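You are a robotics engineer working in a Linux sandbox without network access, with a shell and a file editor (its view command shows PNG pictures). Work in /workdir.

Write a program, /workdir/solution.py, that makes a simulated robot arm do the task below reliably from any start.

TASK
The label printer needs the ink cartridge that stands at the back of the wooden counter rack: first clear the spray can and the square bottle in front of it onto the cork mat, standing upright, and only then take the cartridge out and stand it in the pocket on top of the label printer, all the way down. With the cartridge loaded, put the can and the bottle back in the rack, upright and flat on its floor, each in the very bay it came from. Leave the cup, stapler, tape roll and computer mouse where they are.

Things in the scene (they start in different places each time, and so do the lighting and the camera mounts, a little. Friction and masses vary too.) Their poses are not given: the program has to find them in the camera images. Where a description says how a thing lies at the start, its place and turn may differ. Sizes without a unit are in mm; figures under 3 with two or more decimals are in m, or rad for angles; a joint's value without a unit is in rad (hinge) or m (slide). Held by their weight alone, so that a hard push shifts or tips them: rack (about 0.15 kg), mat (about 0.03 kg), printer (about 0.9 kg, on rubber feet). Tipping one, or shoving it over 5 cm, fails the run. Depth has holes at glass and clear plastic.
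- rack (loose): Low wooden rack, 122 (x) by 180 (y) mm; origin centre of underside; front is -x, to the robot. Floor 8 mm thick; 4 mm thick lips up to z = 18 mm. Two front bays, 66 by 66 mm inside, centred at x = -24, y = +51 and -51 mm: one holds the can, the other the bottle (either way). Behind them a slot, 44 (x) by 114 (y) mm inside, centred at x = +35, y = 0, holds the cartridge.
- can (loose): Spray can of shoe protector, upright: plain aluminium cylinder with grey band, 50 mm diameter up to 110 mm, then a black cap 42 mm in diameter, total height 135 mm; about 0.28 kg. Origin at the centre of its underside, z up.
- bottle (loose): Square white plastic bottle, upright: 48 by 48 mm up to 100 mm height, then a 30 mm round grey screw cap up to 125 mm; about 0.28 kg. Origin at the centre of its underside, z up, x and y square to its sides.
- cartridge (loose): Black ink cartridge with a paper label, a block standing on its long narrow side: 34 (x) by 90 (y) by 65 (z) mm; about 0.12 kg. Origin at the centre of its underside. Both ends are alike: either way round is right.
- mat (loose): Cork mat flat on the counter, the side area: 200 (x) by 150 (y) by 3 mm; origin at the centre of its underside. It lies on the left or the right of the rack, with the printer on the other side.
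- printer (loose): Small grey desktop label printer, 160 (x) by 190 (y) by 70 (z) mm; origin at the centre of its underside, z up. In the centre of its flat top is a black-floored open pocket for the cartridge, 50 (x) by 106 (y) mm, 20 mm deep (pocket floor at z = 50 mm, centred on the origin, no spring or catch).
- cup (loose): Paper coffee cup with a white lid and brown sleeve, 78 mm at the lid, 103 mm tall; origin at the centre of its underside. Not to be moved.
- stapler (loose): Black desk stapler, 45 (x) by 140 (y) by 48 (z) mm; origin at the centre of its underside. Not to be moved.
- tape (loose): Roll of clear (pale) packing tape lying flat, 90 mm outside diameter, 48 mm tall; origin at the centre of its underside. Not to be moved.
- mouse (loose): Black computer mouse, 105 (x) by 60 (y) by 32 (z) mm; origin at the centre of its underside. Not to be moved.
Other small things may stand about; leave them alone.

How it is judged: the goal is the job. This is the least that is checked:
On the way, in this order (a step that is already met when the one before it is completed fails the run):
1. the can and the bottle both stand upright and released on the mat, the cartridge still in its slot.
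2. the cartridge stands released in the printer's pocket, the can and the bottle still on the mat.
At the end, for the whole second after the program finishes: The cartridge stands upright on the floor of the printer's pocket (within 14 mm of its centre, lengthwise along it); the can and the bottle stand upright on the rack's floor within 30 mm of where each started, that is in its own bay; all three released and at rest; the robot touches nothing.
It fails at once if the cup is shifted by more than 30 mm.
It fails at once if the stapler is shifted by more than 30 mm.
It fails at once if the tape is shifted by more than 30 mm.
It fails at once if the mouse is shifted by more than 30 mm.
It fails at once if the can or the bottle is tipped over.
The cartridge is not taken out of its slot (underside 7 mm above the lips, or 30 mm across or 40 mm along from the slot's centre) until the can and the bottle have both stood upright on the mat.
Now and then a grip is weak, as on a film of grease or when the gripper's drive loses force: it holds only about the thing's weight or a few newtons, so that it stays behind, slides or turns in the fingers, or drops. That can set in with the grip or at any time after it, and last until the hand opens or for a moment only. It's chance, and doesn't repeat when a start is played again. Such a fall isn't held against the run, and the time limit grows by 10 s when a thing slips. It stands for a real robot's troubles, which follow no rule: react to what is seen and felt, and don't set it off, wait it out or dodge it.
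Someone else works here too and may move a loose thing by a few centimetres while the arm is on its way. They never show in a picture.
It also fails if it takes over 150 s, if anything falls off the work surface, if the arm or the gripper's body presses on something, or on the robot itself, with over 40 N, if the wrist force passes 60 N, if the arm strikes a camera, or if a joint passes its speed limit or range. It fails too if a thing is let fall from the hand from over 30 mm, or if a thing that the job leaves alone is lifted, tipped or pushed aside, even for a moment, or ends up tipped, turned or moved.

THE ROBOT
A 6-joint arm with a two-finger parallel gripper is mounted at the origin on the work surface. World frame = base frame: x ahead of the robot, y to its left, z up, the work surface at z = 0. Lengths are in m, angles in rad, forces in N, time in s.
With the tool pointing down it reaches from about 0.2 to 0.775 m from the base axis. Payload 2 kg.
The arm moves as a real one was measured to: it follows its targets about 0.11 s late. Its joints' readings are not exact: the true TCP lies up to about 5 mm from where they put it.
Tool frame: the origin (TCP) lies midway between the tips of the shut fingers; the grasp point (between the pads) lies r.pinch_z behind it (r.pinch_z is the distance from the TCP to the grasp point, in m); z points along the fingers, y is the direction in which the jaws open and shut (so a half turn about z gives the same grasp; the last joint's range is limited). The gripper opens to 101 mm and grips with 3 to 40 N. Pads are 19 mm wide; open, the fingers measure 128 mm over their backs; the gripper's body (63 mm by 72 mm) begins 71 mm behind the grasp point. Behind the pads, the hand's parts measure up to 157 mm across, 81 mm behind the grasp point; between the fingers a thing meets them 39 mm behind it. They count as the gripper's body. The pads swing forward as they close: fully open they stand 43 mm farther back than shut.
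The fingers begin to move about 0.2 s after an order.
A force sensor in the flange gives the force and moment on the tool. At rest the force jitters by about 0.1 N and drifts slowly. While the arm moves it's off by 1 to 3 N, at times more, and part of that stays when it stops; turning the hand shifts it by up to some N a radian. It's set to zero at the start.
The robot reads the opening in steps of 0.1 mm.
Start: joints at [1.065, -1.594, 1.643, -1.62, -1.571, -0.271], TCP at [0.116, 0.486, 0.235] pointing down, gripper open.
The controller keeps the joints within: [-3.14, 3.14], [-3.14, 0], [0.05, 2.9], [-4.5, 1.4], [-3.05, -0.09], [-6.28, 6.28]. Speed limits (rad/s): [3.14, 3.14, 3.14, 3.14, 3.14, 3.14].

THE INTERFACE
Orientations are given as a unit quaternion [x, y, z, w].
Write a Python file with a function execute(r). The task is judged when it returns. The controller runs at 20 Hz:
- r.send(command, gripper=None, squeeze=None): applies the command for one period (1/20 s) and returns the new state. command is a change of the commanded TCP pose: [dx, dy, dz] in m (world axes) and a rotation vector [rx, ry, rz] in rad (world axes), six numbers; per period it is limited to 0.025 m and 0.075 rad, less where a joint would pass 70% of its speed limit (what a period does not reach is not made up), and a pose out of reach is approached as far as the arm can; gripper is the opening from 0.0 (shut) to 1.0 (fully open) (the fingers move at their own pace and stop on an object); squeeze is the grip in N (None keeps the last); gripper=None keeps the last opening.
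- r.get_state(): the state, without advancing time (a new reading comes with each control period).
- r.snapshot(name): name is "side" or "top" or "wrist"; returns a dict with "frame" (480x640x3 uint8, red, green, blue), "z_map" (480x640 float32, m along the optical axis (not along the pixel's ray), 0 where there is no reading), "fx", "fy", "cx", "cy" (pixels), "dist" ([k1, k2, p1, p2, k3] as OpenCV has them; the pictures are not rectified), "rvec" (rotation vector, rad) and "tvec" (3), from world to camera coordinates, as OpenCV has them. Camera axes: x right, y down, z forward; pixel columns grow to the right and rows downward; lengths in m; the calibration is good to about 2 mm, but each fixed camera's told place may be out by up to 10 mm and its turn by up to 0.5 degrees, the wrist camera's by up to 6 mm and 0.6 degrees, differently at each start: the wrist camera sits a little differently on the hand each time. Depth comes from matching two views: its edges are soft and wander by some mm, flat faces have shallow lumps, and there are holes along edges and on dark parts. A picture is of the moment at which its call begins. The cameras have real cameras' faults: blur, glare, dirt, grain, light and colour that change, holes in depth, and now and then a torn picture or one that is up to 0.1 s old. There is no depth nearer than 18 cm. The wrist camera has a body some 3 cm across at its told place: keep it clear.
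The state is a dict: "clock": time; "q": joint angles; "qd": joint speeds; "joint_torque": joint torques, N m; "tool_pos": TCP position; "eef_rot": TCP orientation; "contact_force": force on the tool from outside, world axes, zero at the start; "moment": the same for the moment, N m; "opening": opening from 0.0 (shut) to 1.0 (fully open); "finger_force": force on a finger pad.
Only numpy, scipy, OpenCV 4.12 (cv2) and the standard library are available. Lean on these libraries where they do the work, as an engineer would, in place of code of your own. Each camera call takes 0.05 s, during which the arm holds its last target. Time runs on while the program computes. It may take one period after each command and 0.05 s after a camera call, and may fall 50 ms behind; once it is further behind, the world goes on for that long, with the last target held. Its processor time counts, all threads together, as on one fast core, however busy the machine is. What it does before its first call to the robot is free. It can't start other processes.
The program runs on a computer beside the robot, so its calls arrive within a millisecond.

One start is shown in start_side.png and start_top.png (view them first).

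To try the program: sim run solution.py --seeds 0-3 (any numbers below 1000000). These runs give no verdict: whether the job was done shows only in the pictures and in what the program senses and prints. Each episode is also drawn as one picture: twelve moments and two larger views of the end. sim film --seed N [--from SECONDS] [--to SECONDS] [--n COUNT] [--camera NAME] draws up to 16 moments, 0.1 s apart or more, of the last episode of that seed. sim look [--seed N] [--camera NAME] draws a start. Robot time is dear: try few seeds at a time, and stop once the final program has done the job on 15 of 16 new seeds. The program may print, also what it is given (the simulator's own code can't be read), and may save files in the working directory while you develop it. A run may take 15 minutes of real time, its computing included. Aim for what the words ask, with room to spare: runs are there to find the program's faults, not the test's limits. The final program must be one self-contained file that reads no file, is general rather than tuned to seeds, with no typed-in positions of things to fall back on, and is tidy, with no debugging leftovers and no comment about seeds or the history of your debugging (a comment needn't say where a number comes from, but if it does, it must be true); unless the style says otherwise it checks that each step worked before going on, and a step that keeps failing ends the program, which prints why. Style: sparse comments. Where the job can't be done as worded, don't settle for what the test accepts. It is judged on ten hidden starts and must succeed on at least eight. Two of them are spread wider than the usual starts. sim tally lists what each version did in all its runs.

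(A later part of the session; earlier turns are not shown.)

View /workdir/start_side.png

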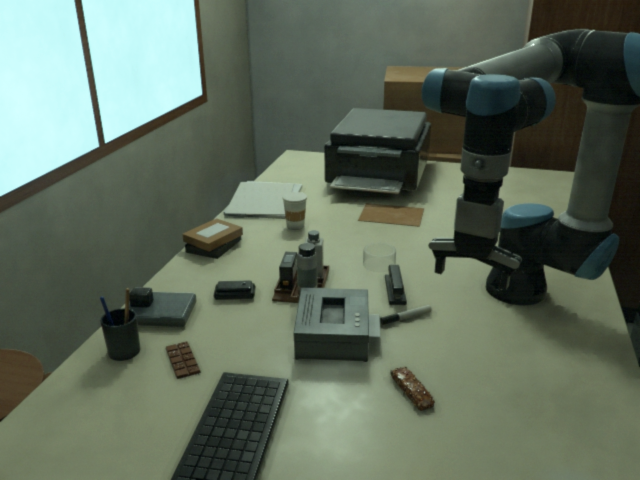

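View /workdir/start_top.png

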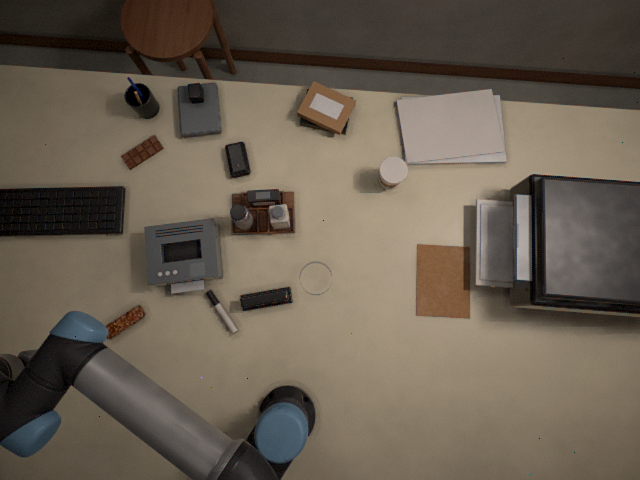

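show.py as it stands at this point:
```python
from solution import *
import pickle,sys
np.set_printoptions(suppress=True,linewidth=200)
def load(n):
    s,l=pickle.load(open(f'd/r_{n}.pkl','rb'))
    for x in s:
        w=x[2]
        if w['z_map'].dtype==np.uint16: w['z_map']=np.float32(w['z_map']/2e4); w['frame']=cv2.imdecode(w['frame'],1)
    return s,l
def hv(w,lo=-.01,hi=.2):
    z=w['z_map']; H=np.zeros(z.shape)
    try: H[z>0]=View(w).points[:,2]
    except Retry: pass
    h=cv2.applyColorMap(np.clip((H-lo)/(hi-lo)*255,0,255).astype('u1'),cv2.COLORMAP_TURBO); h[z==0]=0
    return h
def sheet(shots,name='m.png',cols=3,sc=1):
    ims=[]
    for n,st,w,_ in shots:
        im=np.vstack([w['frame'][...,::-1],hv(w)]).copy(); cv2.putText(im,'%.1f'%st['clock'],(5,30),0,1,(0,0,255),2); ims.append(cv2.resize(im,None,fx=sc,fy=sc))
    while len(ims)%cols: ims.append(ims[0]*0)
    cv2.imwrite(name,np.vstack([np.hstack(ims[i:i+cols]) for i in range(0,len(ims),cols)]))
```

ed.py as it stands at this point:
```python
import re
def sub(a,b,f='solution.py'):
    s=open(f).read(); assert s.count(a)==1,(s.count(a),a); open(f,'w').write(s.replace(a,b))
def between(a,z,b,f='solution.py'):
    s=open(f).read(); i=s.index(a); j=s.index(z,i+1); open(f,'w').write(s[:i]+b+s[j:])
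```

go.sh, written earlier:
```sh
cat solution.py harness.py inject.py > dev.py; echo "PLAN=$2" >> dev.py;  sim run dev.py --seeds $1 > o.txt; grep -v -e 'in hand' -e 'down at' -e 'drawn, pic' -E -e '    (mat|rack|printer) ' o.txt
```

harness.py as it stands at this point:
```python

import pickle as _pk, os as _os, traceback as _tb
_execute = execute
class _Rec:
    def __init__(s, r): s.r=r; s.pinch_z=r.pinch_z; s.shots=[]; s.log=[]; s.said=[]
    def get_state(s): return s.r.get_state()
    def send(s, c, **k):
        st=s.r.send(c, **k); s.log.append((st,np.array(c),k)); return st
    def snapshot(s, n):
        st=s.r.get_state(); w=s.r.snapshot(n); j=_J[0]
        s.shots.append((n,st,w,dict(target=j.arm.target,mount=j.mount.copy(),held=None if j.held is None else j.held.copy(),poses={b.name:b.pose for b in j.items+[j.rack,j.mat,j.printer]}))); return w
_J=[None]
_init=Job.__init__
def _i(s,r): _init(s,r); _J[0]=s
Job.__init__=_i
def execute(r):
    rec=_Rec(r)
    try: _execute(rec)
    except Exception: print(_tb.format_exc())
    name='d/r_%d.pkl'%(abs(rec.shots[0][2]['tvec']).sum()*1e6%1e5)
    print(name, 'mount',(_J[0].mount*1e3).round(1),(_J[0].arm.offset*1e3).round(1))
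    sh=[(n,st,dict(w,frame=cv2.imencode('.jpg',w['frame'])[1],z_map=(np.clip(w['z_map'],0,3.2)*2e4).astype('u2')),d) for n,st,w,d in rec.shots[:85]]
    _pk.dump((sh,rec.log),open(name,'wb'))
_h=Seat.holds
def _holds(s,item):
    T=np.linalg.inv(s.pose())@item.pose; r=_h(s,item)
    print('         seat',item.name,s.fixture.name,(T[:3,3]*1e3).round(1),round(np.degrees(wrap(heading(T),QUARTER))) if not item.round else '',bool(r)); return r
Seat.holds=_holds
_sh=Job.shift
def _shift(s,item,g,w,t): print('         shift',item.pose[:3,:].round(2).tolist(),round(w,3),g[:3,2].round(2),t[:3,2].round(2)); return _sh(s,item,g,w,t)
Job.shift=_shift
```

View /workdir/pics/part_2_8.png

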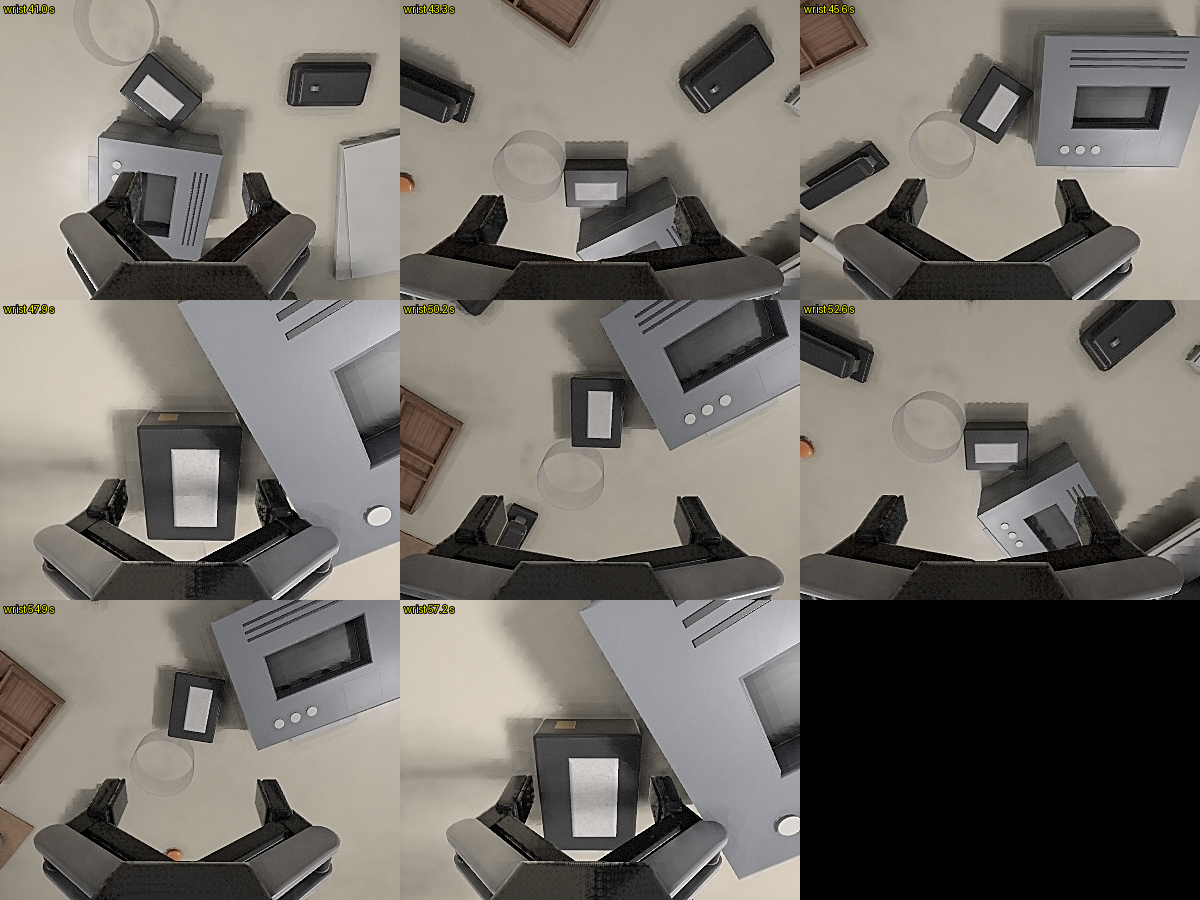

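```bash
cd /workdir; sh go.sh 0,6,8 "{0:[(3,3.4,.1)],13977:[(3,3.3,.1)],69402:[(3,3.0,.3)]}" | grep -v 'seat '
```

```text
seed 0: ran (79.56 s, 1.66 s of it while the program computed)
  peaks (forces smoothed over 0.04 s; joint_speed as a share of its limit): {'wrist_N': 8.99, 'joint_speed': 0.59}
  printed:
     20.1 s  the bottle is in place on the mat
     31.5 s  the can is in place on the mat
     37.5 s  the grip on the cartridge gave way, but it is still held
     38.6 s  the grip on the cartridge is weak
     44.7 s  the grip on the cartridge gave way, but it is still held
     52.5 s  the cartridge is in place on the printer
     65.1 s  the can is in place on the rack
     77.1 s  the bottle is in place on the rack
     78.2 s  done
    d/r_68017.pkl mount [ 2.2 -2.9  0. ] [ 1.2 -0.3  0.7]
seed 6: ran (73.4 s, 1.55 s of it while the program computed)
  peaks (forces smoothed over 0.04 s; joint_speed as a share of its limit): {'wrist_N': 18.6, 'joint_speed': 0.58}
  printed:
     19.0 s  the can is in place on the mat
     30.3 s  the bottle is in place on the mat
     39.1 INJECT 0.1 [ 0.451 -0.233  0.128]
     39.9 s  the grip on the cartridge gave way, but it is still held
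     46.0 s  the cartridge is in place on the printer
     59.2 s  the bottle is in place on the rack
     71.0 s  the can is in place on the rack
     72.0 s  done
    d/r_13977.pkl mount [-1.1 -2.1  0. ] [ 1.2 -0.4 -0.8]
seed 8: ran (118.69 s, 1.74 s of it while the program computed)
  peaks (forces smoothed over 0.04 s; joint_speed as a share of its limit): {'wrist_N': 15.07, 'joint_speed': 0.55}; upsets: ['mat was moved 16 mm at 10.9 s']
  printed:
     18.8 s  the can is in place on the mat
     30.4 s  the bottle is in place on the mat
     38.9 INJECT 0.3 [ 0.55  -0.112  0.127]
     39.9 s  the cartridge is no longer in the hand
     44.4 s  the cartridge has fallen over
             shift [[0.37, 0.0, -0.93, 0.5], [0.93, 0.0, 0.37, -0.2], [0.0, -1.0, -0.0, 0.02]] 0.065 [ 0.  0. -1.] [-0. -0. -1.]
     62.1 s  the cartridge has fallen over
             shift [[0.92, 0.0, -0.39, 0.6], [0.39, 0.0, 0.92, -0.13], [0.0, -1.0, 0.0, 0.02]] 0.09 [ 0.28 -0.65 -0.71] [-0.66  0.26 -0.71]
     92.6 s  the cartridge is in place on the printer
    104.9 s  the bottle is in place on the rack
    116.2 s  the can is in place on the rack
    117.2 s  done
    d/r_69402.pkl mount [0.4 2.3 0. ] [ 1.2 -0.2  0.2]
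3 run
```

```bash
cd /workdir; python3 -c "
from show import *
import glob
s,l=load(68017)
for st,c,k in l:
  t=st['clock']
  if 36.5<t<37.9 or 43.7<t<44.9: print(round(t,2),st['tool_pos'][2].round(3),st['contact_force'].round(1),round(st['opening']*101,1),round(st['finger_force'],1),k)
for f in glob.glob('d/r_*'):
  l=pickle.load(open(f,'rb'))[1]; shut=False;n=0;o=[]
  for i,(st,c,k) in enumerate(l):
    if 'gripper' in k: shut=k['gripper']==0; n=i
    if shut and i>n+14 and st['finger_force']<24 and l[i-1][0]['finger_force']>=24: o.append((round(st['clock'],1),round(st['opening']*101),round(st['finger_force'])))
  print(f,o)
"
```

```text
36.53 0.034 [-0.4  0.4 -0.8] 58.6 0.0 {}
36.58 0.034 [-0.7  0.3 -0.5] 52.3 0.0 {}
36.63 0.034 [-0.8  0.5 -0.4] 45.9 0.0 {}
36.68 0.034 [-0.9  0.4 -0.6] 39.6 0.0 {}
36.73 0.034 [-2.7  0.5 14.9] 33.7 21.4 {}
36.78 0.034 [-0.7  0.1  0.6] 33.5 28.3 {}
36.83 0.034 [-0.5  0.3  1.2] 33.5 28.3 {}
36.88 0.035 [-0.2  0.4  0.6] 33.5 28.3 {}
36.93 0.035 [-0.7  0.9 -2. ] 33.7 18.3 {}
36.98 0.035 [ 0.1  0.3 -1.2] 34.0 3.9 {}
37.03 0.036 [ 0.3 -0.5 -1.8] 34.0 2.7 {}
37.08 0.037 [-0.7 -0.2 -0.3] 34.0 2.5 {}
37.13 0.038 [-0.5 -0.2 -0.1] 34.0 2.4 {'gripper': 0.0, 'squeeze': 40}
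37.18 0.039 [-0.4 -0.1 -0.1] 34.0 2.3 {}
37.23 0.039 [-0.3 -0.3  0. ] 34.0 2.3 {}
37.28 0.039 [-0.  -0.5 -0.3] 34.0 2.3 {}
37.33 0.039 [-0.  -0.6 -0.2] 34.0 2.3 {}
37.38 0.039 [ 0.2 -0.8 -0.2] 34.0 2.3 {}
37.43 0.039 [ 0.2 -0.7  0. ] 34.0 2.4 {}
37.48 0.039 [ 0.1 -0.9 -0.2] 34.0 2.5 {}
37.58 0.039 [ 0.  -0.8  0.2] 34.0 2.5 {}
37.63 0.039 [-0.1 -1.1  0.2] 34.0 2.5 {}
37.68 0.039 [-0.8 -0.7  0.6] 34.0 2.6 {}
37.73 0.038 [-0.5 -0.7  1. ] 34.0 2.6 {}
37.78 0.038 [-0.4 -0.7  0.7] 34.0 2.7 {}
37.83 0.037 [-0.2  0.2  0.6] 34.0 2.6 {}
37.88 0.036 [-0.7 -0.1  0.8] 34.0 2.5 {}
43.73 0.126 [-1.   0.8 -1.3] 33.5 28.5 {}
43.78 0.126 [-1.1  0.6 -1.3] 33.5 28.5 {}
43.83 0.126 [-0.6  0.7 -1.4] 33.5 28.5 {}
43.93 0.126 [-0.6  0.5 -1.9] 33.5 28.5 {}
43.98 0.126 [-0.4  0.3 -1.6] 33.5 28.5 {}
44.03 0.126 [-0.5 -0.2 -1.2] 33.5 28.5 {}
44.08 0.126 [-0.8  0.5 -1.7] 33.5 28.5 {}
44.13 0.126 [-0.2  1.2 -1.7] 33.8 18.2 {}
44.18 0.126 [ 0.2  1.4 -1.4] 33.9 10.5 {}
44.23 0.126 [-0.1  0.2 -1. ] 33.9 9.5 {}
44.28 0.126 [ 0.   1.  -2.3] 33.2 38.5 {}
44.33 0.126 [-1.9  0.1 -2.4] 33.2 38.5 {'gripper': 0.0, 'squeeze': 40}
44.38 0.126 [-1.2 -0.2 -2.2] 33.2 38.5 {}
44.43 0.126 [-0.7  0.7 -1.8] 33.2 38.5 {}
44.48 0.126 [-0.5  0.6 -2. ] 33.2 38.5 {}
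44.53 0.126 [-0.4  0.7 -1.9] 33.2 38.5 {}
44.58 0.126 [-0.6  0.5 -2. ] 33.2 38.5 {}
44.63 0.126 [-0.6  0.4 -1.8] 33.2 38.5 {}
44.68 0.126 [-0.6  0.6 -1.8] 33.2 38.5 {}
44.78 0.126 [-0.7  0.9 -1.8] 33.2 38.5 {}
44.83 0.126 [-0.5  0.6 -1.8] 33.2 38.5 {}
44.88 0.126 [ 0.1  0.8 -2. ] 33.2 38.5 {}
d/r_69402.pkl []
d/r_8046.pkl []
d/r_65416.pkl [(35.7, 34, 17)]
d/r_49983.pkl []
d/r_68017.pkl [(44.1, 34, 18)]
d/r_96698.pkl []
d/r_30683.pkl [(11.0, 48, 3)]
d/r_15117.pkl []
d/r_13977.pkl []
d/r_78862.pkl []
```

```bash
cd /workdir; awk 'length>120{print FILENAME": "FNR": "length}' solution.py; python3 -m pyflakes solution.py 2>&1 | head; sed -n '1,/^class Job/p' solution.py
```

```text
"""Clear the rack onto the mat, load the cartridge into the printer, restock the rack.

The overhead camera finds the rack, mat and printer roughly. Every grasp and placing is
aimed, and then checked, by fitting the known shapes to the wrist camera's depth.
"""
import itertools

import cv2
import numpy as np
from scipy import ndimage, optimize, spatial, stats
from scipy.spatial.transform import Rotation

DT = 0.05
STROKE = 0.101
SQUEEZE = 30.0
SLACK, TIGHT = 0.036, 0.016  # spare opening around a standing and a fallen item
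TRAVEL_Z = 0.175
CAMERA_OUT, CAMERA_BACK = 0.097, 0.173
TAPE_HEIGHT = 0.048
QUARTER = np.pi / 2
EIGHTHS = np.radians(np.arange(-180, 180, 45))
FLIP = np.diag([1.0, -1.0, -1.0, 1.0])


class Failure(Exception):
    """The job cannot go on."""


class Retry(Exception):
    """This attempt at a step went wrong."""


class Slip(Retry):
    """The grip went weak, or the fingers closed further on what they held."""


# Geometry. Poses are 4x4 matrices.

def pose(x=0.0, y=0.0, z=0.0, yaw=0.0):
    c, s = np.cos(yaw), np.sin(yaw)
    return np.array([[c, -s, 0, x], [s, c, 0, y], [0, 0, 1, z], [0, 0, 0, 1.0]])


def turn(rotvec):
    T = np.eye(4)
    T[:3, :3] = cv2.Rodrigues(np.array(rotvec, float))[0]
    return T


def local(T, points):
    return (points - T[:3, 3]) @ T[:3, :3]


def heading(T):
    return np.arctan2(T[1, 0], T[0, 0])


def hand_yaw(T):
    """Heading of the hand's camera side, taken from the jaw axis so that pitch does not change it."""
    return np.arctan2(T[0, 1], -T[1, 1])


def tilt(T):
    return np.arccos(np.clip(T[2, 2], -1, 1))


def wrap(angle, period=2 * np.pi):
    return (angle + period / 2) % period - period / 2


def gap(A, B):
    return np.linalg.norm(A[:2, 3] - B[:2, 3])


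def rotation_between(A, B):
    return Rotation.from_matrix(B[:3, :3] @ A[:3, :3].T).as_rotvec()


def at_height(T, z):
    return pose(z=z - T[2, 3]) @ T


def setback(width):
    """How far the fingertips stand behind the TCP at this opening."""
    return 0.055 * (1 - np.sqrt(1 - (0.058 + width / 0.11) ** 2))


def box(x, y, sx, sy):
    return (np.abs(x) < sx / 2) & (np.abs(y) < sy / 2)


class Body:
    """A union of parts (x, y, size x, size y, top) in mm; size y = 0 is a cylinder."""

    def __init__(self, name, parts):
        self.name = name
        self.parts = np.array(parts) / 1000
        self.size = self.parts[0, 2], self.parts[0, 3] or self.parts[0, 2]
        self.height = self.parts[:, 4].max()
        self.pose = None

    def distance(self, p):
        d = np.inf
        for cx, cy, sx, sy, top in self.parts:
            x, y = p[:, 0] - cx, p[:, 1] - cy
            q = [np.abs(x) - sx / 2, np.abs(y) - sy / 2] if sy else [np.hypot(x, y) - sx / 2]
            q = np.array(q + [np.abs(p[:, 2] - top / 2) - top / 2])
            d = np.minimum(d, np.linalg.norm(np.maximum(q, 0), axis=0) + np.minimum(q.max(0), 0))
        return d

    def relief(self, x, y):
        return np.max([top * box(x - cx, y - cy, sx, sy) for cx, cy, sx, sy, top in self.parts], axis=0)


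class Item(Body):
    """A body to be carried, gripped across its y with the TCP grip_z above its underside."""

    def __init__(self, name, parts, grip_z, symmetry):
        super().__init__(name, parts)
        self.grip_z = grip_z
        self.spins = np.arange(symmetry) * 2 * np.pi / symmetry
        self.width = self.size[1]
        self.round = self.parts[0, 3] == 0
        self.shoulder = self.parts[0, 4]
        self.crown = self.parts[-1, 2], self.parts[-1, 3] or self.parts[-1, 2]
        lattice = np.mgrid[-0.042:0.043:0.006, -0.024:0.025:0.004, 0.003:0.135:0.006].reshape(3, -1).T
        self.interior = lattice[self.distance(lattice) < -0.002]

    def centre(self):
        return (self.pose @ pose(z=self.height / 2))[:3, 3]

    def invert(self):
        self.pose = self.pose @ pose(z=self.height) @ turn([np.pi, 0, 0])

    def extent(self, direction):
        return np.abs(direction @ self.pose[:3, :3]) @ [*self.size, self.shoulder]

    def depth(self):
        """The height of a lying item."""
        return self.width if self.round else self.extent(np.array([0, 0, 1]))

    def standing(self):
        """Ways to stand, as (length, width and height of the top face, pose relative to that face)."""
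        yaws = (0, 0.5, -0.5) if self.crown[0] == self.crown[1] and not self.round else (0,)
        return [(*self.crown, self.height, pose(z=-self.height, yaw=a)) for a in yaws]

    def lying(self):
        sx, sy = self.size
        middle = pose(z=-self.shoulder / 2)
        ways = [(self.shoulder, 0.7 * sy if self.round else sy, sx, pose(z=-sx / 2) @ turn([0, a, 0]) @ middle)
                for a in (QUARTER, -QUARTER)]
        if sx != sy:
            ways.append((sx, self.shoulder, sy, pose(z=-sy / 2) @ turn([QUARTER, 0, 0]) @ middle))
        return ways


class Seat:
    """A place on a fixture, and the heading of the hand that keeps the fixture's edges in view."""

    def __init__(self, fixture, offset, facing):
        self.fixture, self.offset, self.turn = fixture, offset, facing

    def pose(self):
        return self.fixture.pose @ self.offset

    def facing(self):
        return heading(self.fixture.pose) + self.turn

    def holds(self, item):
        T = np.linalg.inv(self.pose()) @ item.pose
        slack = 0.02 if self.fixture.name == "mat" else 0.012
        return tilt(T) < 0.06 and abs(T[2, 3]) < 0.004 and np.hypot(*T[:2, 3]) < slack


RACK = [(0, 0, 122, 180, 8), (-59, 0, 4, 176, 18), (11, 0, 4, 176, 18), (59, 0, 4, 122, 18),
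        (-24, 86, 74, 4, 18), (-24, 16, 74, 4, 18), (35, 59, 52, 4, 18),
        (-24, -86, 74, 4, 18), (-24, -16, 74, 4, 18), (35, -59, 52, 4, 18)]
PRINTER = [(0, 0, 160, 190, 50), (52.5, 0, 55, 190, 70), (-52.5, 0, 55, 190, 70),
           (0, 74, 160, 42, 70), (0, -74, 160, 42, 70)]
MAT = [(0, 0, 200, 150, 3)]
CAN = [(0, 0, 50, 0, 110), (0, 0, 42, 0, 135)]
BOTTLE = [(0, 0, 48, 48, 100), (0, 0, 30, 0, 125)]
CARTRIDGE = [(0, 0, 90, 34, 65)]


# Perception.

class Grid:
    def __init__(self, centre, half, res):
        self.res = res
        self.lo = np.array(centre[:2]) - half
        self.shape = tuple(int(n) for n in np.broadcast_to(2 * np.array(half) / res + 1, 2))

    def xy(self, ij):
        return self.lo + np.asarray(ij) * self.res

    def cells(self):
        return self.xy(np.moveaxis(np.indices(self.shape), 0, -1))


class View:
    """One picture as a point cloud, levelled so that the counter is z = 0."""
    rays = {}

    def __init__(self, shot, shift=0.0):
        self.rgb = shot["frame"]
        self.K = np.array([[shot["fx"], 0, shot["cx"]], [0, shot["fy"], shot["cy"]], [0, 0, 1.0]])
        self.dist = np.array(shot["dist"], float)
        self.R = cv2.Rodrigues(np.array(shot["rvec"], float))[0]
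        self.eye = -self.R.T @ np.ravel(shot["tvec"]) + shift
        self.depth = depth = shot["z_map"]
        key = self.K.tobytes()
        if key not in View.rays:
            uv = np.indices(depth.shape, float)[::-1].reshape(2, -1).T
            xy = cv2.undistortPoints(uv[:, None].copy(), self.K, self.dist).reshape(*depth.shape, 2)
            View.rays[key] = np.dstack([xy, np.ones(depth.shape)])
        seen = View.rays[key][depth > 0] * depth[depth > 0, None]
        self.plane = self.counter(seen[::37] @ self.R + self.eye)
        self.R = self.R @ turn([-self.plane[1], self.plane[0], 0])[:3, :3].T
        self.eye[2] -= self.plane[2]
        self.points = seen @ self.R + self.eye

    def counter(self, p):
        p = p[np.abs(p[:, 2]) < 0.03]
        if len(p) < 200:
            raise Retry("the counter is not in view")
        A = np.c_[p[:, :2] - self.eye[:2], np.ones(len(p))]
        trios = np.random.default_rng(0).integers(len(p), size=(80, 3))
        planes = (np.linalg.pinv(A[trios]) @ p[trios, 2:])[..., 0]
        tol = 0.0035 * self.eye[2]
        error = p[:, 2:] - A @ planes.T
        plane = planes[((np.abs(error) < tol).sum(0) - (error < -2 * tol).sum(0)).argmax()]
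        for _ in range(3):
            on = np.abs(p[:, 2] - A @ plane) < tol
            plane = np.linalg.lstsq(A[on], p[on, 2], rcond=None)[0]
        return plane

    def near(self, centre, half):
        p = self.points
        return p[box(p[:, 0] - centre[0], p[:, 1] - centre[1], 2 * half, 2 * half)]

    def heights(self, grid):
        """Highest point in each cell, -1 where nothing was seen."""
        ij = np.rint((self.points[:, :2] - grid.lo) / grid.res).astype(int)
        on = ((ij >= 0) & (ij < grid.shape)).all(1)
        H = np.full(grid.shape, -1.0)
        np.maximum.at(H, tuple(ij[on].T), self.points[on, 2])
        return H.astype(np.float32)

    def project(self, points):
        c = (points - self.eye) @ self.R.T
        n = c[..., :2] / np.maximum(c[..., 2:], 0.01)
        r2 = np.minimum((n * n).sum(-1, keepdims=True), 2)
        n *= 1 + self.dist[0] * r2 + self.dist[1] * r2 * r2
        return np.float32(n * self.K.diagonal()[:2] + self.K[:2, 2]), c[..., 2]

    def colours(self, points):
        blurred = cv2.GaussianBlur(self.rgb, (0, 0), 1)
        return cv2.remap(blurred, self.project(points)[0], None, cv2.INTER_LINEAR).astype(float)

    def seen_through(self, points):
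        """The share of the points that lie in space seen to be empty."""
        uv, depth = self.project(points[None])
        return np.mean(cv2.remap(np.float32(self.depth), uv, None, cv2.INTER_NEAREST) > depth + 0.004)

    def cork(self, grid, H):
        """How much redder than the counter each low cell is, from 0 to 1."""
        r, g, b = np.log(self.colours(np.dstack([grid.cells(), np.zeros(grid.shape)])) + 4).transpose(2, 0, 1)
        red = r - g + 0.3 * (g - b)
        low = np.abs(H) < 0.015
        if not low.any():
            return np.zeros(grid.shape)
        return np.clip((red - np.percentile(red[low], 25)) / 0.2, 0, 1) * low


def match(grid, half, yaws, terms):
    """Best (score, pose) of a template; terms(x, y) gives pairs of map and kernel."""
    n = int(half / grid.res)
    X, Y = np.mgrid[-n:n + 1, -n:n + 1] * grid.res
    best = -np.inf, None
    for a in yaws:
        x, y = X * np.cos(a) + Y * np.sin(a), Y * np.cos(a) - X * np.sin(a)
        score = sum(cv2.filter2D(np.float32(layer), -1, np.float32(kernel), borderType=cv2.BORDER_CONSTANT)
                    for layer, kernel in terms(x, y))
        ij = np.unravel_index(score.argmax(), score.shape)
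        if score[ij] > best[0]:
            best = score[ij], pose(*grid.xy(ij), 0, a)
    return best


def unit(mask):
    return mask / mask.sum()


def rim(x, y, size, width):
    return box(x, y, size[0] + 2 * width, size[1] + 2 * width) & ~box(x, y, *size)


def survey(view):
    """Rough (score, pose) of the loaded rack, the printer and the mat in the overhead picture."""
    grid = Grid((0.5, 0), (0.35, 0.65), 0.005)
    H = view.heights(grid)
    cork = view.cork(grid, H)
    half_turn = np.radians(np.arange(-90, 90, 6))

    def band(lo, hi):
        return (H > lo) & (H < hi)

    rack = match(grid, 0.13, half_turn, lambda x, y: [
        (band(0.09, 0.16), 0.6 * unit(box(x + 0.024, abs(y) - 0.051, 0.042, 0.042))),
        (band(0.055, 0.09), 0.4 * unit(box(x - 0.035, y, 0.03, 0.085))),
        (H > 0.05, -unit(rim(x, y, (0.122, 0.18), 0.015)))])
    printer = match(grid, 0.155, half_turn, lambda x, y: [
        (band(0.06, 0.085), 0.7 * unit(box(x, y, 0.16, 0.19) & ~box(x, y, 0.05, 0.106))),
        (band(0.035, 0.061), 0.3 * unit(box(x, y, 0.04, 0.096))),
        (H > 0.05, -0.5 * unit(rim(x, y, (0.17, 0.2), 0.015)))])
    mat = match(grid, 0.15, half_turn, lambda x, y: [
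        (cork, unit(box(x, y, 0.2, 0.15)) - unit(rim(x, y, (0.2, 0.15), 0.015)))])
    return rack, printer, mat


def find_tape(view):
    """Points on the clear tape roll, which shows only as a ring of holes in the depth."""
    grid = Grid((0.5, 0), (0.35, 0.55), 0.004)
    uv = view.project(np.dstack([grid.cells(), np.full(grid.shape, TAPE_HEIGHT / 2)]))[0]
    holes = cv2.remap(np.float32(view.depth == 0), uv, None, cv2.INTER_LINEAR)
    score, T = match(grid, 0.065, [0], lambda x, y: [
        (holes, unit(abs(np.hypot(x, y) - 0.043) < 0.004) - unit(abs(np.hypot(x, y) - 0.06) < 0.004))])
    if score < 0.4:
        return np.empty((0, 3))
    return np.array([(T @ pose(yaw=a) @ pose(0.045, 0, z))[:3, 3]
                     for a in np.radians(np.arange(0, 360, 5)) for z in (0.02, 0.035, TAPE_HEIGHT)])


def thin(points, count):
    return points[::len(points) // count + 1]


def solve(distances, scales, ties):
    """Robust fit of a small change of pose; ties hold unobserved directions near zero."""
    u = np.zeros(len(ties))
    for scale in scales:
        u = optimize.least_squares(lambda v: np.r_[distances(v), v * ties], u, loss="cauchy", f_scale=scale,
                                   x_scale=0.01 / np.array(ties), max_nfev=15, xtol=1e-3, ftol=1e-3).x
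    return u


def find_fixture(view, body):
    """Pose of the rack or the printer near where it was last seen, or None."""
    grid = Grid(body.pose[:2, 3], 0.19, 0.003)
    H = view.heights(grid)
    levels = np.unique(body.parts[:, 4])

    def terms(x, y):
        relief = body.relief(x, y)
        around = rim(x, y, body.size, 0.012)
        return [(np.abs(H) < 0.004, -1.0 * (relief > 0))] + [
            (np.abs(H - z) < 0.005, 1.0 * (relief == z) - 0.5 * ((relief > 0) & (relief != z)) - around)
            for z in levels]

    yaws = heading(body.pose) + np.radians(np.arange(-24, 25, 4))
    guess = match(grid, np.hypot(*body.size) / 2 + 0.015, yaws, terms)[1]
    p = local(guess, view.near(guess[:2, 3], 0.15))
    p = thin(p[box(*p.T[:2], body.size[0] + 0.03, body.size[1] + 0.03) & (p[:, 2] < body.height + 0.004)], 2500)
    if len(p) < 300:
        return None

    def distances(u):
        q = local(pose(u[0], u[1], 0, u[2]), p)
        return np.minimum(body.distance(q), q[:, 2])

    u = solve(distances, (0.004, 0.0015), (0.1, 0.1, 0.005))
    good = np.abs(distances(u)) < 0.0025
    if good.mean() < 0.7 or np.mean(good & (p[:, 2] > 0.005)) < 0.25:
        return None
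    return guess @ pose(u[0], u[1], 0, u[2])


def find_mat(view, mat):
    grid = Grid(mat.pose[:2, 3], 0.21, 0.003)
    H = view.heights(grid)
    sign = (view.cork(grid, H) + np.clip((H - 0.001) / 0.002, 0, 1) - 1) * (np.abs(H) < 0.006)
    yaws = heading(mat.pose) + np.radians(np.arange(-24, 25, 3))
    score, found = match(grid, 0.13, yaws, lambda x, y: [(sign, unit(box(x, y, *mat.size)))])
    return found if score > 0.15 else None


def facets(view, centre, reach):
    """Roughly level patches above the counter, as (pose, length, width) with x lengthwise."""
    grid = Grid(centre, reach, 0.002)
    H = cv2.medianBlur(view.heights(grid), 3)
    labels, _ = ndimage.label((ndimage.morphological_gradient(H, 3) < 0.0035) & (H > 0.025) & (H < 0.165))
    for ij in ndimage.value_indices(labels, ignore_value=0).values():
        if len(ij[0]) < 25:
            continue
        cells = np.float32(np.transpose(ij))
        middle, (a, b), angle = cv2.minAreaRect(cells)
        if max(a, b) * grid.res < 0.14:
            dx, dy, z = np.linalg.lstsq(np.c_[(cells - middle) * grid.res, np.ones(len(cells))], H[ij], rcond=None)[0]
            lean = turn(np.arctan([dy, -dx, 0]))
            yield (pose(*grid.xy(middle), z) @ lean @ pose(yaw=np.radians(angle) + QUARTER * (a < b)),
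                   max(a, b) * grid.res, min(a, b) * grid.res)


def fit_item(view, item, guess):
    """Refine a guess; returns a score, 1 if the item explains all nearby points, and its pose."""
    middle = pose(z=item.height / 2)
    centre = guess @ middle
    floor = centre[2, 3] - np.abs(guess[2, :3]) @ [*item.size, item.height] / 2
    cloud = view.near(centre[:2, 3], 0.09)
    share = 0.0
    for margin, scale in ((0.018, 0.004), (0.01, 0.0015)):
        p = thin(cloud[(item.distance(local(guess, cloud)) < margin) & (cloud[:, 2] > floor + 0.022)], 900)
        if len(p) < 100:
            return 0.0, guess

        def moved(u):
            return guess @ middle @ pose(*u[:3]) @ turn(u[3:]) @ pose(z=-item.height / 2)

        guess = moved(solve(lambda u: item.distance(local(moved(u), p)), [scale], (0.1, 0.1, 0.1, 0.02, 0.02, 0.005)))
        share = np.mean(np.abs(item.distance(local(guess, p))) < 0.002)
    return share - 3 * view.seen_through(item.interior @ guess[:3, :3].T + guess[:3, 3]), guess


def find_item(view, item, centre, reach, clutter, fallen=False):
    """Pose of the item within reach of centre, or None. It must be standing unless fallen is set."""
    tops = [top for top in facets(view, centre, reach) if clutter.query(top[0][:3, 3])[0] > 0.008]
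    found = [(0.0, None)]
    lying = item.lying() if fallen else []
    for ways, longer, doubt in ((item.standing(), 0, 0), (lying, item.height - item.shoulder, 0.08)):
        for top, length, width in tops:
            for face_length, face_width, height, relative in ways:
                if (-0.02 < length - face_length < 0.004 + longer and -0.02 < width - face_width < 0.004
                        and top[2, 3] > height - 0.008):
                    score, T = fit_item(view, item, top @ relative)
                    found.append((score - doubt, T))
                    if score - doubt > 0.93:
                        break
    score, T = max(found, key=lambda f: f[0])
    if score < 0.77:
        return None
    if tilt(T) < 0.06:
        grip = T @ [0, 0, item.height - 0.03, 1]
        T = pose(*grip[:2], T[2, 3], heading(T))
    return T


def marks_agree(view, cartridge):
    """Whether the cartridge's top label, or the gold contact low on its end, is where its pose puts it."""
    def brightness(xs, zs):
        points = np.array([[[x, y, z, 1] for x in xs for z in zs] for y in (-0.004, 0, 0.004)])
        return np.median(view.colours((points @ cartridge.pose.T)[..., :3])[..., 0])

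    if abs(cartridge.pose[2, 0]) > 0.7:
        end = [np.sign(cartridge.pose[2, 0]) * cartridge.size[0] / 2]
        return brightness(end, (0.014, 0.017, 0.02)) > brightness(end, (0.045, 0.048, 0.051))
    top = [cartridge.height]
    return brightness((-0.012, -0.006, 0, 0.006, 0.012), top) > 1.15 * brightness((-0.034, -0.03, 0.03, 0.034), top)


def find_in_hand(view, item, tool):
    """The held item's pose in the tool frame, from the face it shows the camera, or None."""
    half = item.size[0] / 2
    x, y, z = local(tool, view.near(tool[:2, 3], 0.12)).T
    strip = (np.abs(y) < 0.008) & (np.abs(x - half) < 0.03) & (z > 0) & (z < item.grip_z + 0.05)
    x, z = x[strip], z[strip]
    face = z < item.grip_z - 0.004
    for _ in range(2):
        if face.sum() < 40:
            return None
        slope, start = stats.theilslopes(thin(x[face], 200), thin(z[face], 200), method="joint")[:2]
        on = np.sort(z[np.abs(x - start - slope * z) < 0.0015])
        if len(on) < 30:
            return None
        sparse = np.flatnonzero((on[12:] - on[:-12] > 0.002) & (on[12:] > item.grip_z))
        bottom = on[sparse[0] if len(sparse) else -8]
        face = z < bottom - 0.004
    bottom += 0.004  # depth fades out short of an edge
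    return pose(start + slope * bottom, 0, bottom) @ turn([0, np.arctan(slope), 0]) @ pose(-half) @ FLIP


# Motion.

class Arm:
    def __init__(self, r):
        self.r = r
        self.state = r.get_state()
        self.offset = np.zeros(3)
        self.target = self.measured()
        self.yaw = hand_yaw(self.target)
        self.grip = None
        self.rest_force = 0.0

    def measured(self):
        T = pose(*(self.state["tool_pos"] + self.offset))
        T[:3, :3] = Rotation.from_quat(self.state["eef_rot"]).as_matrix()
        return T

    def opening(self):
        return self.state["opening"] * STROKE

    def weak(self):
        return self.state["finger_force"] < SQUEEZE / 2

    def send(self, T, **fingers):
        command = np.r_[T[:3, 3] - self.target[:3, 3], rotation_between(self.target, T)]
        self.state = self.r.send(command, **fingers)
        self.target = T
        self.yaw += wrap(hand_yaw(T) - self.yaw)

    def step(self, T=None, **fingers):
        """One control period; brakes and raises Slip if a watched grip gives way."""
        T = self.target if T is None else T
        pace, was_weak = T[:3, 3] - self.target[:3, 3], self.weak()
        self.send(T, **fingers)
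        if self.grip is not None and (self.opening() < self.grip - 0.003 or self.weak() and not was_weak):
            self.grip = None
            for share in (0.66, 0.33):
                self.send(pose(*(share * pace)) @ self.target)
            raise Slip("the grip slipped")

    def settle(self):
        forces = []
        for i in range(20):
            self.step()
            forces.append(self.state["contact_force"][2])
            if i >= 4 and np.abs(self.state["qd"]).max() < 0.012:
                break
        self.rest_force = np.mean(forces[-2:])

    def move(self, T, speed=0.45, guard=None, steady=False):
        """Go straight to T; returns False if stopped by an upward force above guard."""
        start = self.target
        shift = T[:3, 3] - start[:3, 3]
        spin = wrap(hand_yaw(T) - self.yaw)
        if abs(self.yaw + spin) > 3.7:  # the long way round keeps the last joint in range
            spin -= np.sign(spin) * 2 * np.pi
        lean = rotation_between(start, pose(yaw=-spin) @ T)
        length, angle = np.linalg.norm(shift), np.hypot(spin, np.linalg.norm(lean))
        wrist = abs(spin - np.arctan2(T[1, 3], T[0, 3]) + np.arctan2(start[1, 3], start[0, 3]))
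        if steady:
            time = length / speed
        else:
            time = max(QUARTER * max(length / speed, angle / 1.4, wrist / 1.8), np.sqrt(4 * length), np.sqrt(angle))
        n = int(time / DT) + 1
        pressed = 0
        for i in range(1, n + 1):
            s = i / n if steady else 0.5 - 0.5 * np.cos(np.pi * i / n)
            now = pose(yaw=s * spin) @ turn(s * lean) @ start
            now[:3, 3] = start[:3, 3] + s * shift
            self.step(now)
            if guard:
                force = self.state["contact_force"][2] - self.rest_force
                pressed = pressed + 1 if force > guard else 0
                if pressed > 1 or force > 2 * guard:
                    self.back_off()
                    return False
        return True

    def back_off(self):
        z = self.measured()[2, 3] + 0.0003
        while self.target[2, 3] < z - 1e-6:
            self.step(at_height(self.target, min(z, self.target[2, 3] + 0.012)))

    def go(self, T, speed=0.45):
        """Move through free space and come to rest at T."""
        for _ in range(3):
            self.move(T, speed)
            self.settle()
            here = self.measured()
            if np.linalg.norm(here[:3, 3] - T[:3, 3]) < 0.002 and np.linalg.norm(rotation_between(here, T)) < 0.02:
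                return
            self.target = here
        raise Failure("the arm cannot reach %s" % T[:3, 3].round(3))

    def travel(self, T):
        """Take the empty hand to T, over everything that stands about."""
        if gap(self.target, T) > 0.015 or np.linalg.norm(rotation_between(self.target, T)) > 0.2:
            if self.target[2, 3] < TRAVEL_Z - 0.02:
                self.move(at_height(self.target, TRAVEL_Z))
            if T[2, 3] < TRAVEL_Z - 0.02:
                self.move(at_height(T, TRAVEL_Z))
        self.go(T)

    def fingers(self, width, squeeze=SQUEEZE, wait=True):
        self.grip = None
        self.step(gripper=min(width / STROKE, 1.0), squeeze=squeeze)
        history = []
        while wait and len(history) < 40 and (len(history) < 7 or np.ptp(history[-3:]) > 0.0003):
            self.step()
            history.append(self.opening())


# The job.

class Job:
```

```bash
cd /workdir; python3 - <<'E'
from ed import *
sub('''def wrap(angle, period=2 * np.pi):
    return (angle + period / 2) % period - period / 2''','''def wrap(angle):
    return (angle + np.pi) % (2 * np.pi) - np.pi''')
sub("CARTRIDGE = [(0, 0, 90, 34, 65)]","CARTRIDGE = [(0, 0, 90, 34, 65)]  # modelled with x lengthwise")
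sub("    share = 0.0\n","")
E
sed -i 's/wrap(heading(T),QUARTER)/wrap(4*heading(T))\/4/' harness.py; sim run solution.py --seeds 100-107
```

```text
seed 100: ran (70.74 s, 1.69 s of it while the program computed)
  peaks (forces smoothed over 0.04 s; joint_speed as a share of its limit): {'wrist_N': 9.29, 'joint_speed': 0.56}
  printed:
     18.1 s  the bottle is in place on the mat
     30.1 s  the can is in place on the mat
     44.4 s  the cartridge is in place on the printer
     57.0 s  the can is in place on the rack
     68.4 s  the bottle is in place on the rack
     69.4 s  done
seed 101: ran (74.42 s, 1.67 s of it while the program computed)
  peaks (forces smoothed over 0.04 s; joint_speed as a share of its limit): {'wrist_N': 11.15, 'joint_speed': 0.65}
  printed:
     19.2 s  the bottle is in place on the mat
     30.9 s  the can is in place on the mat
     46.5 s  the cartridge is in place on the printer
     59.9 s  the can is in place on the rack
     72.1 s  the bottle is in place on the rack
     73.1 s  done
seed 102: ran (74.12 s, 1.67 s of it while the program computed)
  peaks (forces smoothed over 0.04 s; joint_speed as a share of its limit): {'wrist_N': 16.77, 'joint_speed': 0.63}; upsets: ['mat was moved 26 mm at 13.1 s']
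  printed:
     18.8 s  the can is in place on the mat
     30.9 s  the bottle is in place on the mat
     45.2 s  the cartridge is in place on the printer
     59.3 s  the bottle is in place on the rack
     71.8 s  the can is in place on the rack
     72.8 s  done
seed 103: ran (81.58 s, 1.63 s of it while the program computed)
  peaks (forces smoothed over 0.04 s; joint_speed as a share of its limit): {'wrist_N': 16.56, 'joint_speed': 0.63}; upsets: ['mat was moved 18 mm at 12.8 s']
  printed:
     18.5 s  the bottle is in place on the mat
     31.1 s  the can is in place on the mat
     37.5 s  the grip on the cartridge gave way, but it is still held
     40.2 s  the grip on the cartridge is weak
     52.8 s  the cartridge is in place on the printer
     66.5 s  the can is in place on the rack
     79.2 s  the bottle is in place on the rack
     80.3 s  done
seed 104: ran (70.79 s, 1.64 s of it while the program computed)
  peaks (forces smoothed over 0.04 s; joint_speed as a share of its limit): {'wrist_N': 12.95, 'joint_speed': 0.59}
  printed:
     19.3 s  the can is in place on the mat
     30.2 s  the bottle is in place on the mat
     44.0 s  the cartridge is in place on the printer
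     56.6 s  the bottle is in place on the rack
     68.5 s  the can is in place on the rack
     69.5 s  done
seed 105: ran (76.9 s, 1.65 s of it while the program computed)
  peaks (forces smoothed over 0.04 s; joint_speed as a share of its limit): {'wrist_N': 12.45, 'joint_speed': 0.6}; upsets: ['mat was moved 29 mm at 14.0 s']
  printed:
     19.5 s  the can is in place on the mat
     32.4 s  the bottle is in place on the mat
     46.6 s  the cartridge is in place on the printer
     61.4 s  the bottle is in place on the rack
     74.6 s  the can is in place on the rack
     75.6 s  done
seed 106: ran (74.28 s, 1.62 s of it while the program computed)
  peaks (forces smoothed over 0.04 s; joint_speed as a share of its limit): {'wrist_N': 16.98, 'joint_speed': 0.61}
  printed:
     18.9 s  the bottle is in place on the mat
     31.5 s  the can is in place on the mat
     46.3 s  the cartridge is in place on the printer
     59.6 s  the can is in place on the rack
     71.9 s  the bottle is in place on the rack
     73.0 s  done
seed 107: ran (74.03 s, 1.88 s of it while the program computed)
  peaks (forces smoothed over 0.04 s; joint_speed as a share of its limit): {'wrist_N': 12.91, 'joint_speed': 0.57}
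  printed:
     18.5 s  the bottle is in place on the mat
     29.6 s  the can is in place on the mat
     44.8 s  the cartridge is in place on the printer
     57.5 s  the can is in place on the rack
     71.7 s  the bottle is in place on the rack
     72.7 s  done
seed 100 drawn, picture: /workdir/pics/film_46_100.png
seed 101 drawn, picture: /workdir/pics/film_46_101.png
seed 102 drawn, picture: /workdir/pics/film_46_102.png
seed 103 drawn, picture: /workdir/pics/film_46_103.png
seed 104 drawn, picture: /workdir/pics/film_46_104.png
seed 105 drawn, picture: /workdir/pics/film_46_105.png
seed 106 drawn, picture: /workdir/pics/film_46_106.png
seed 107 drawn, picture: /workdir/pics/film_46_107.png
8 run
```

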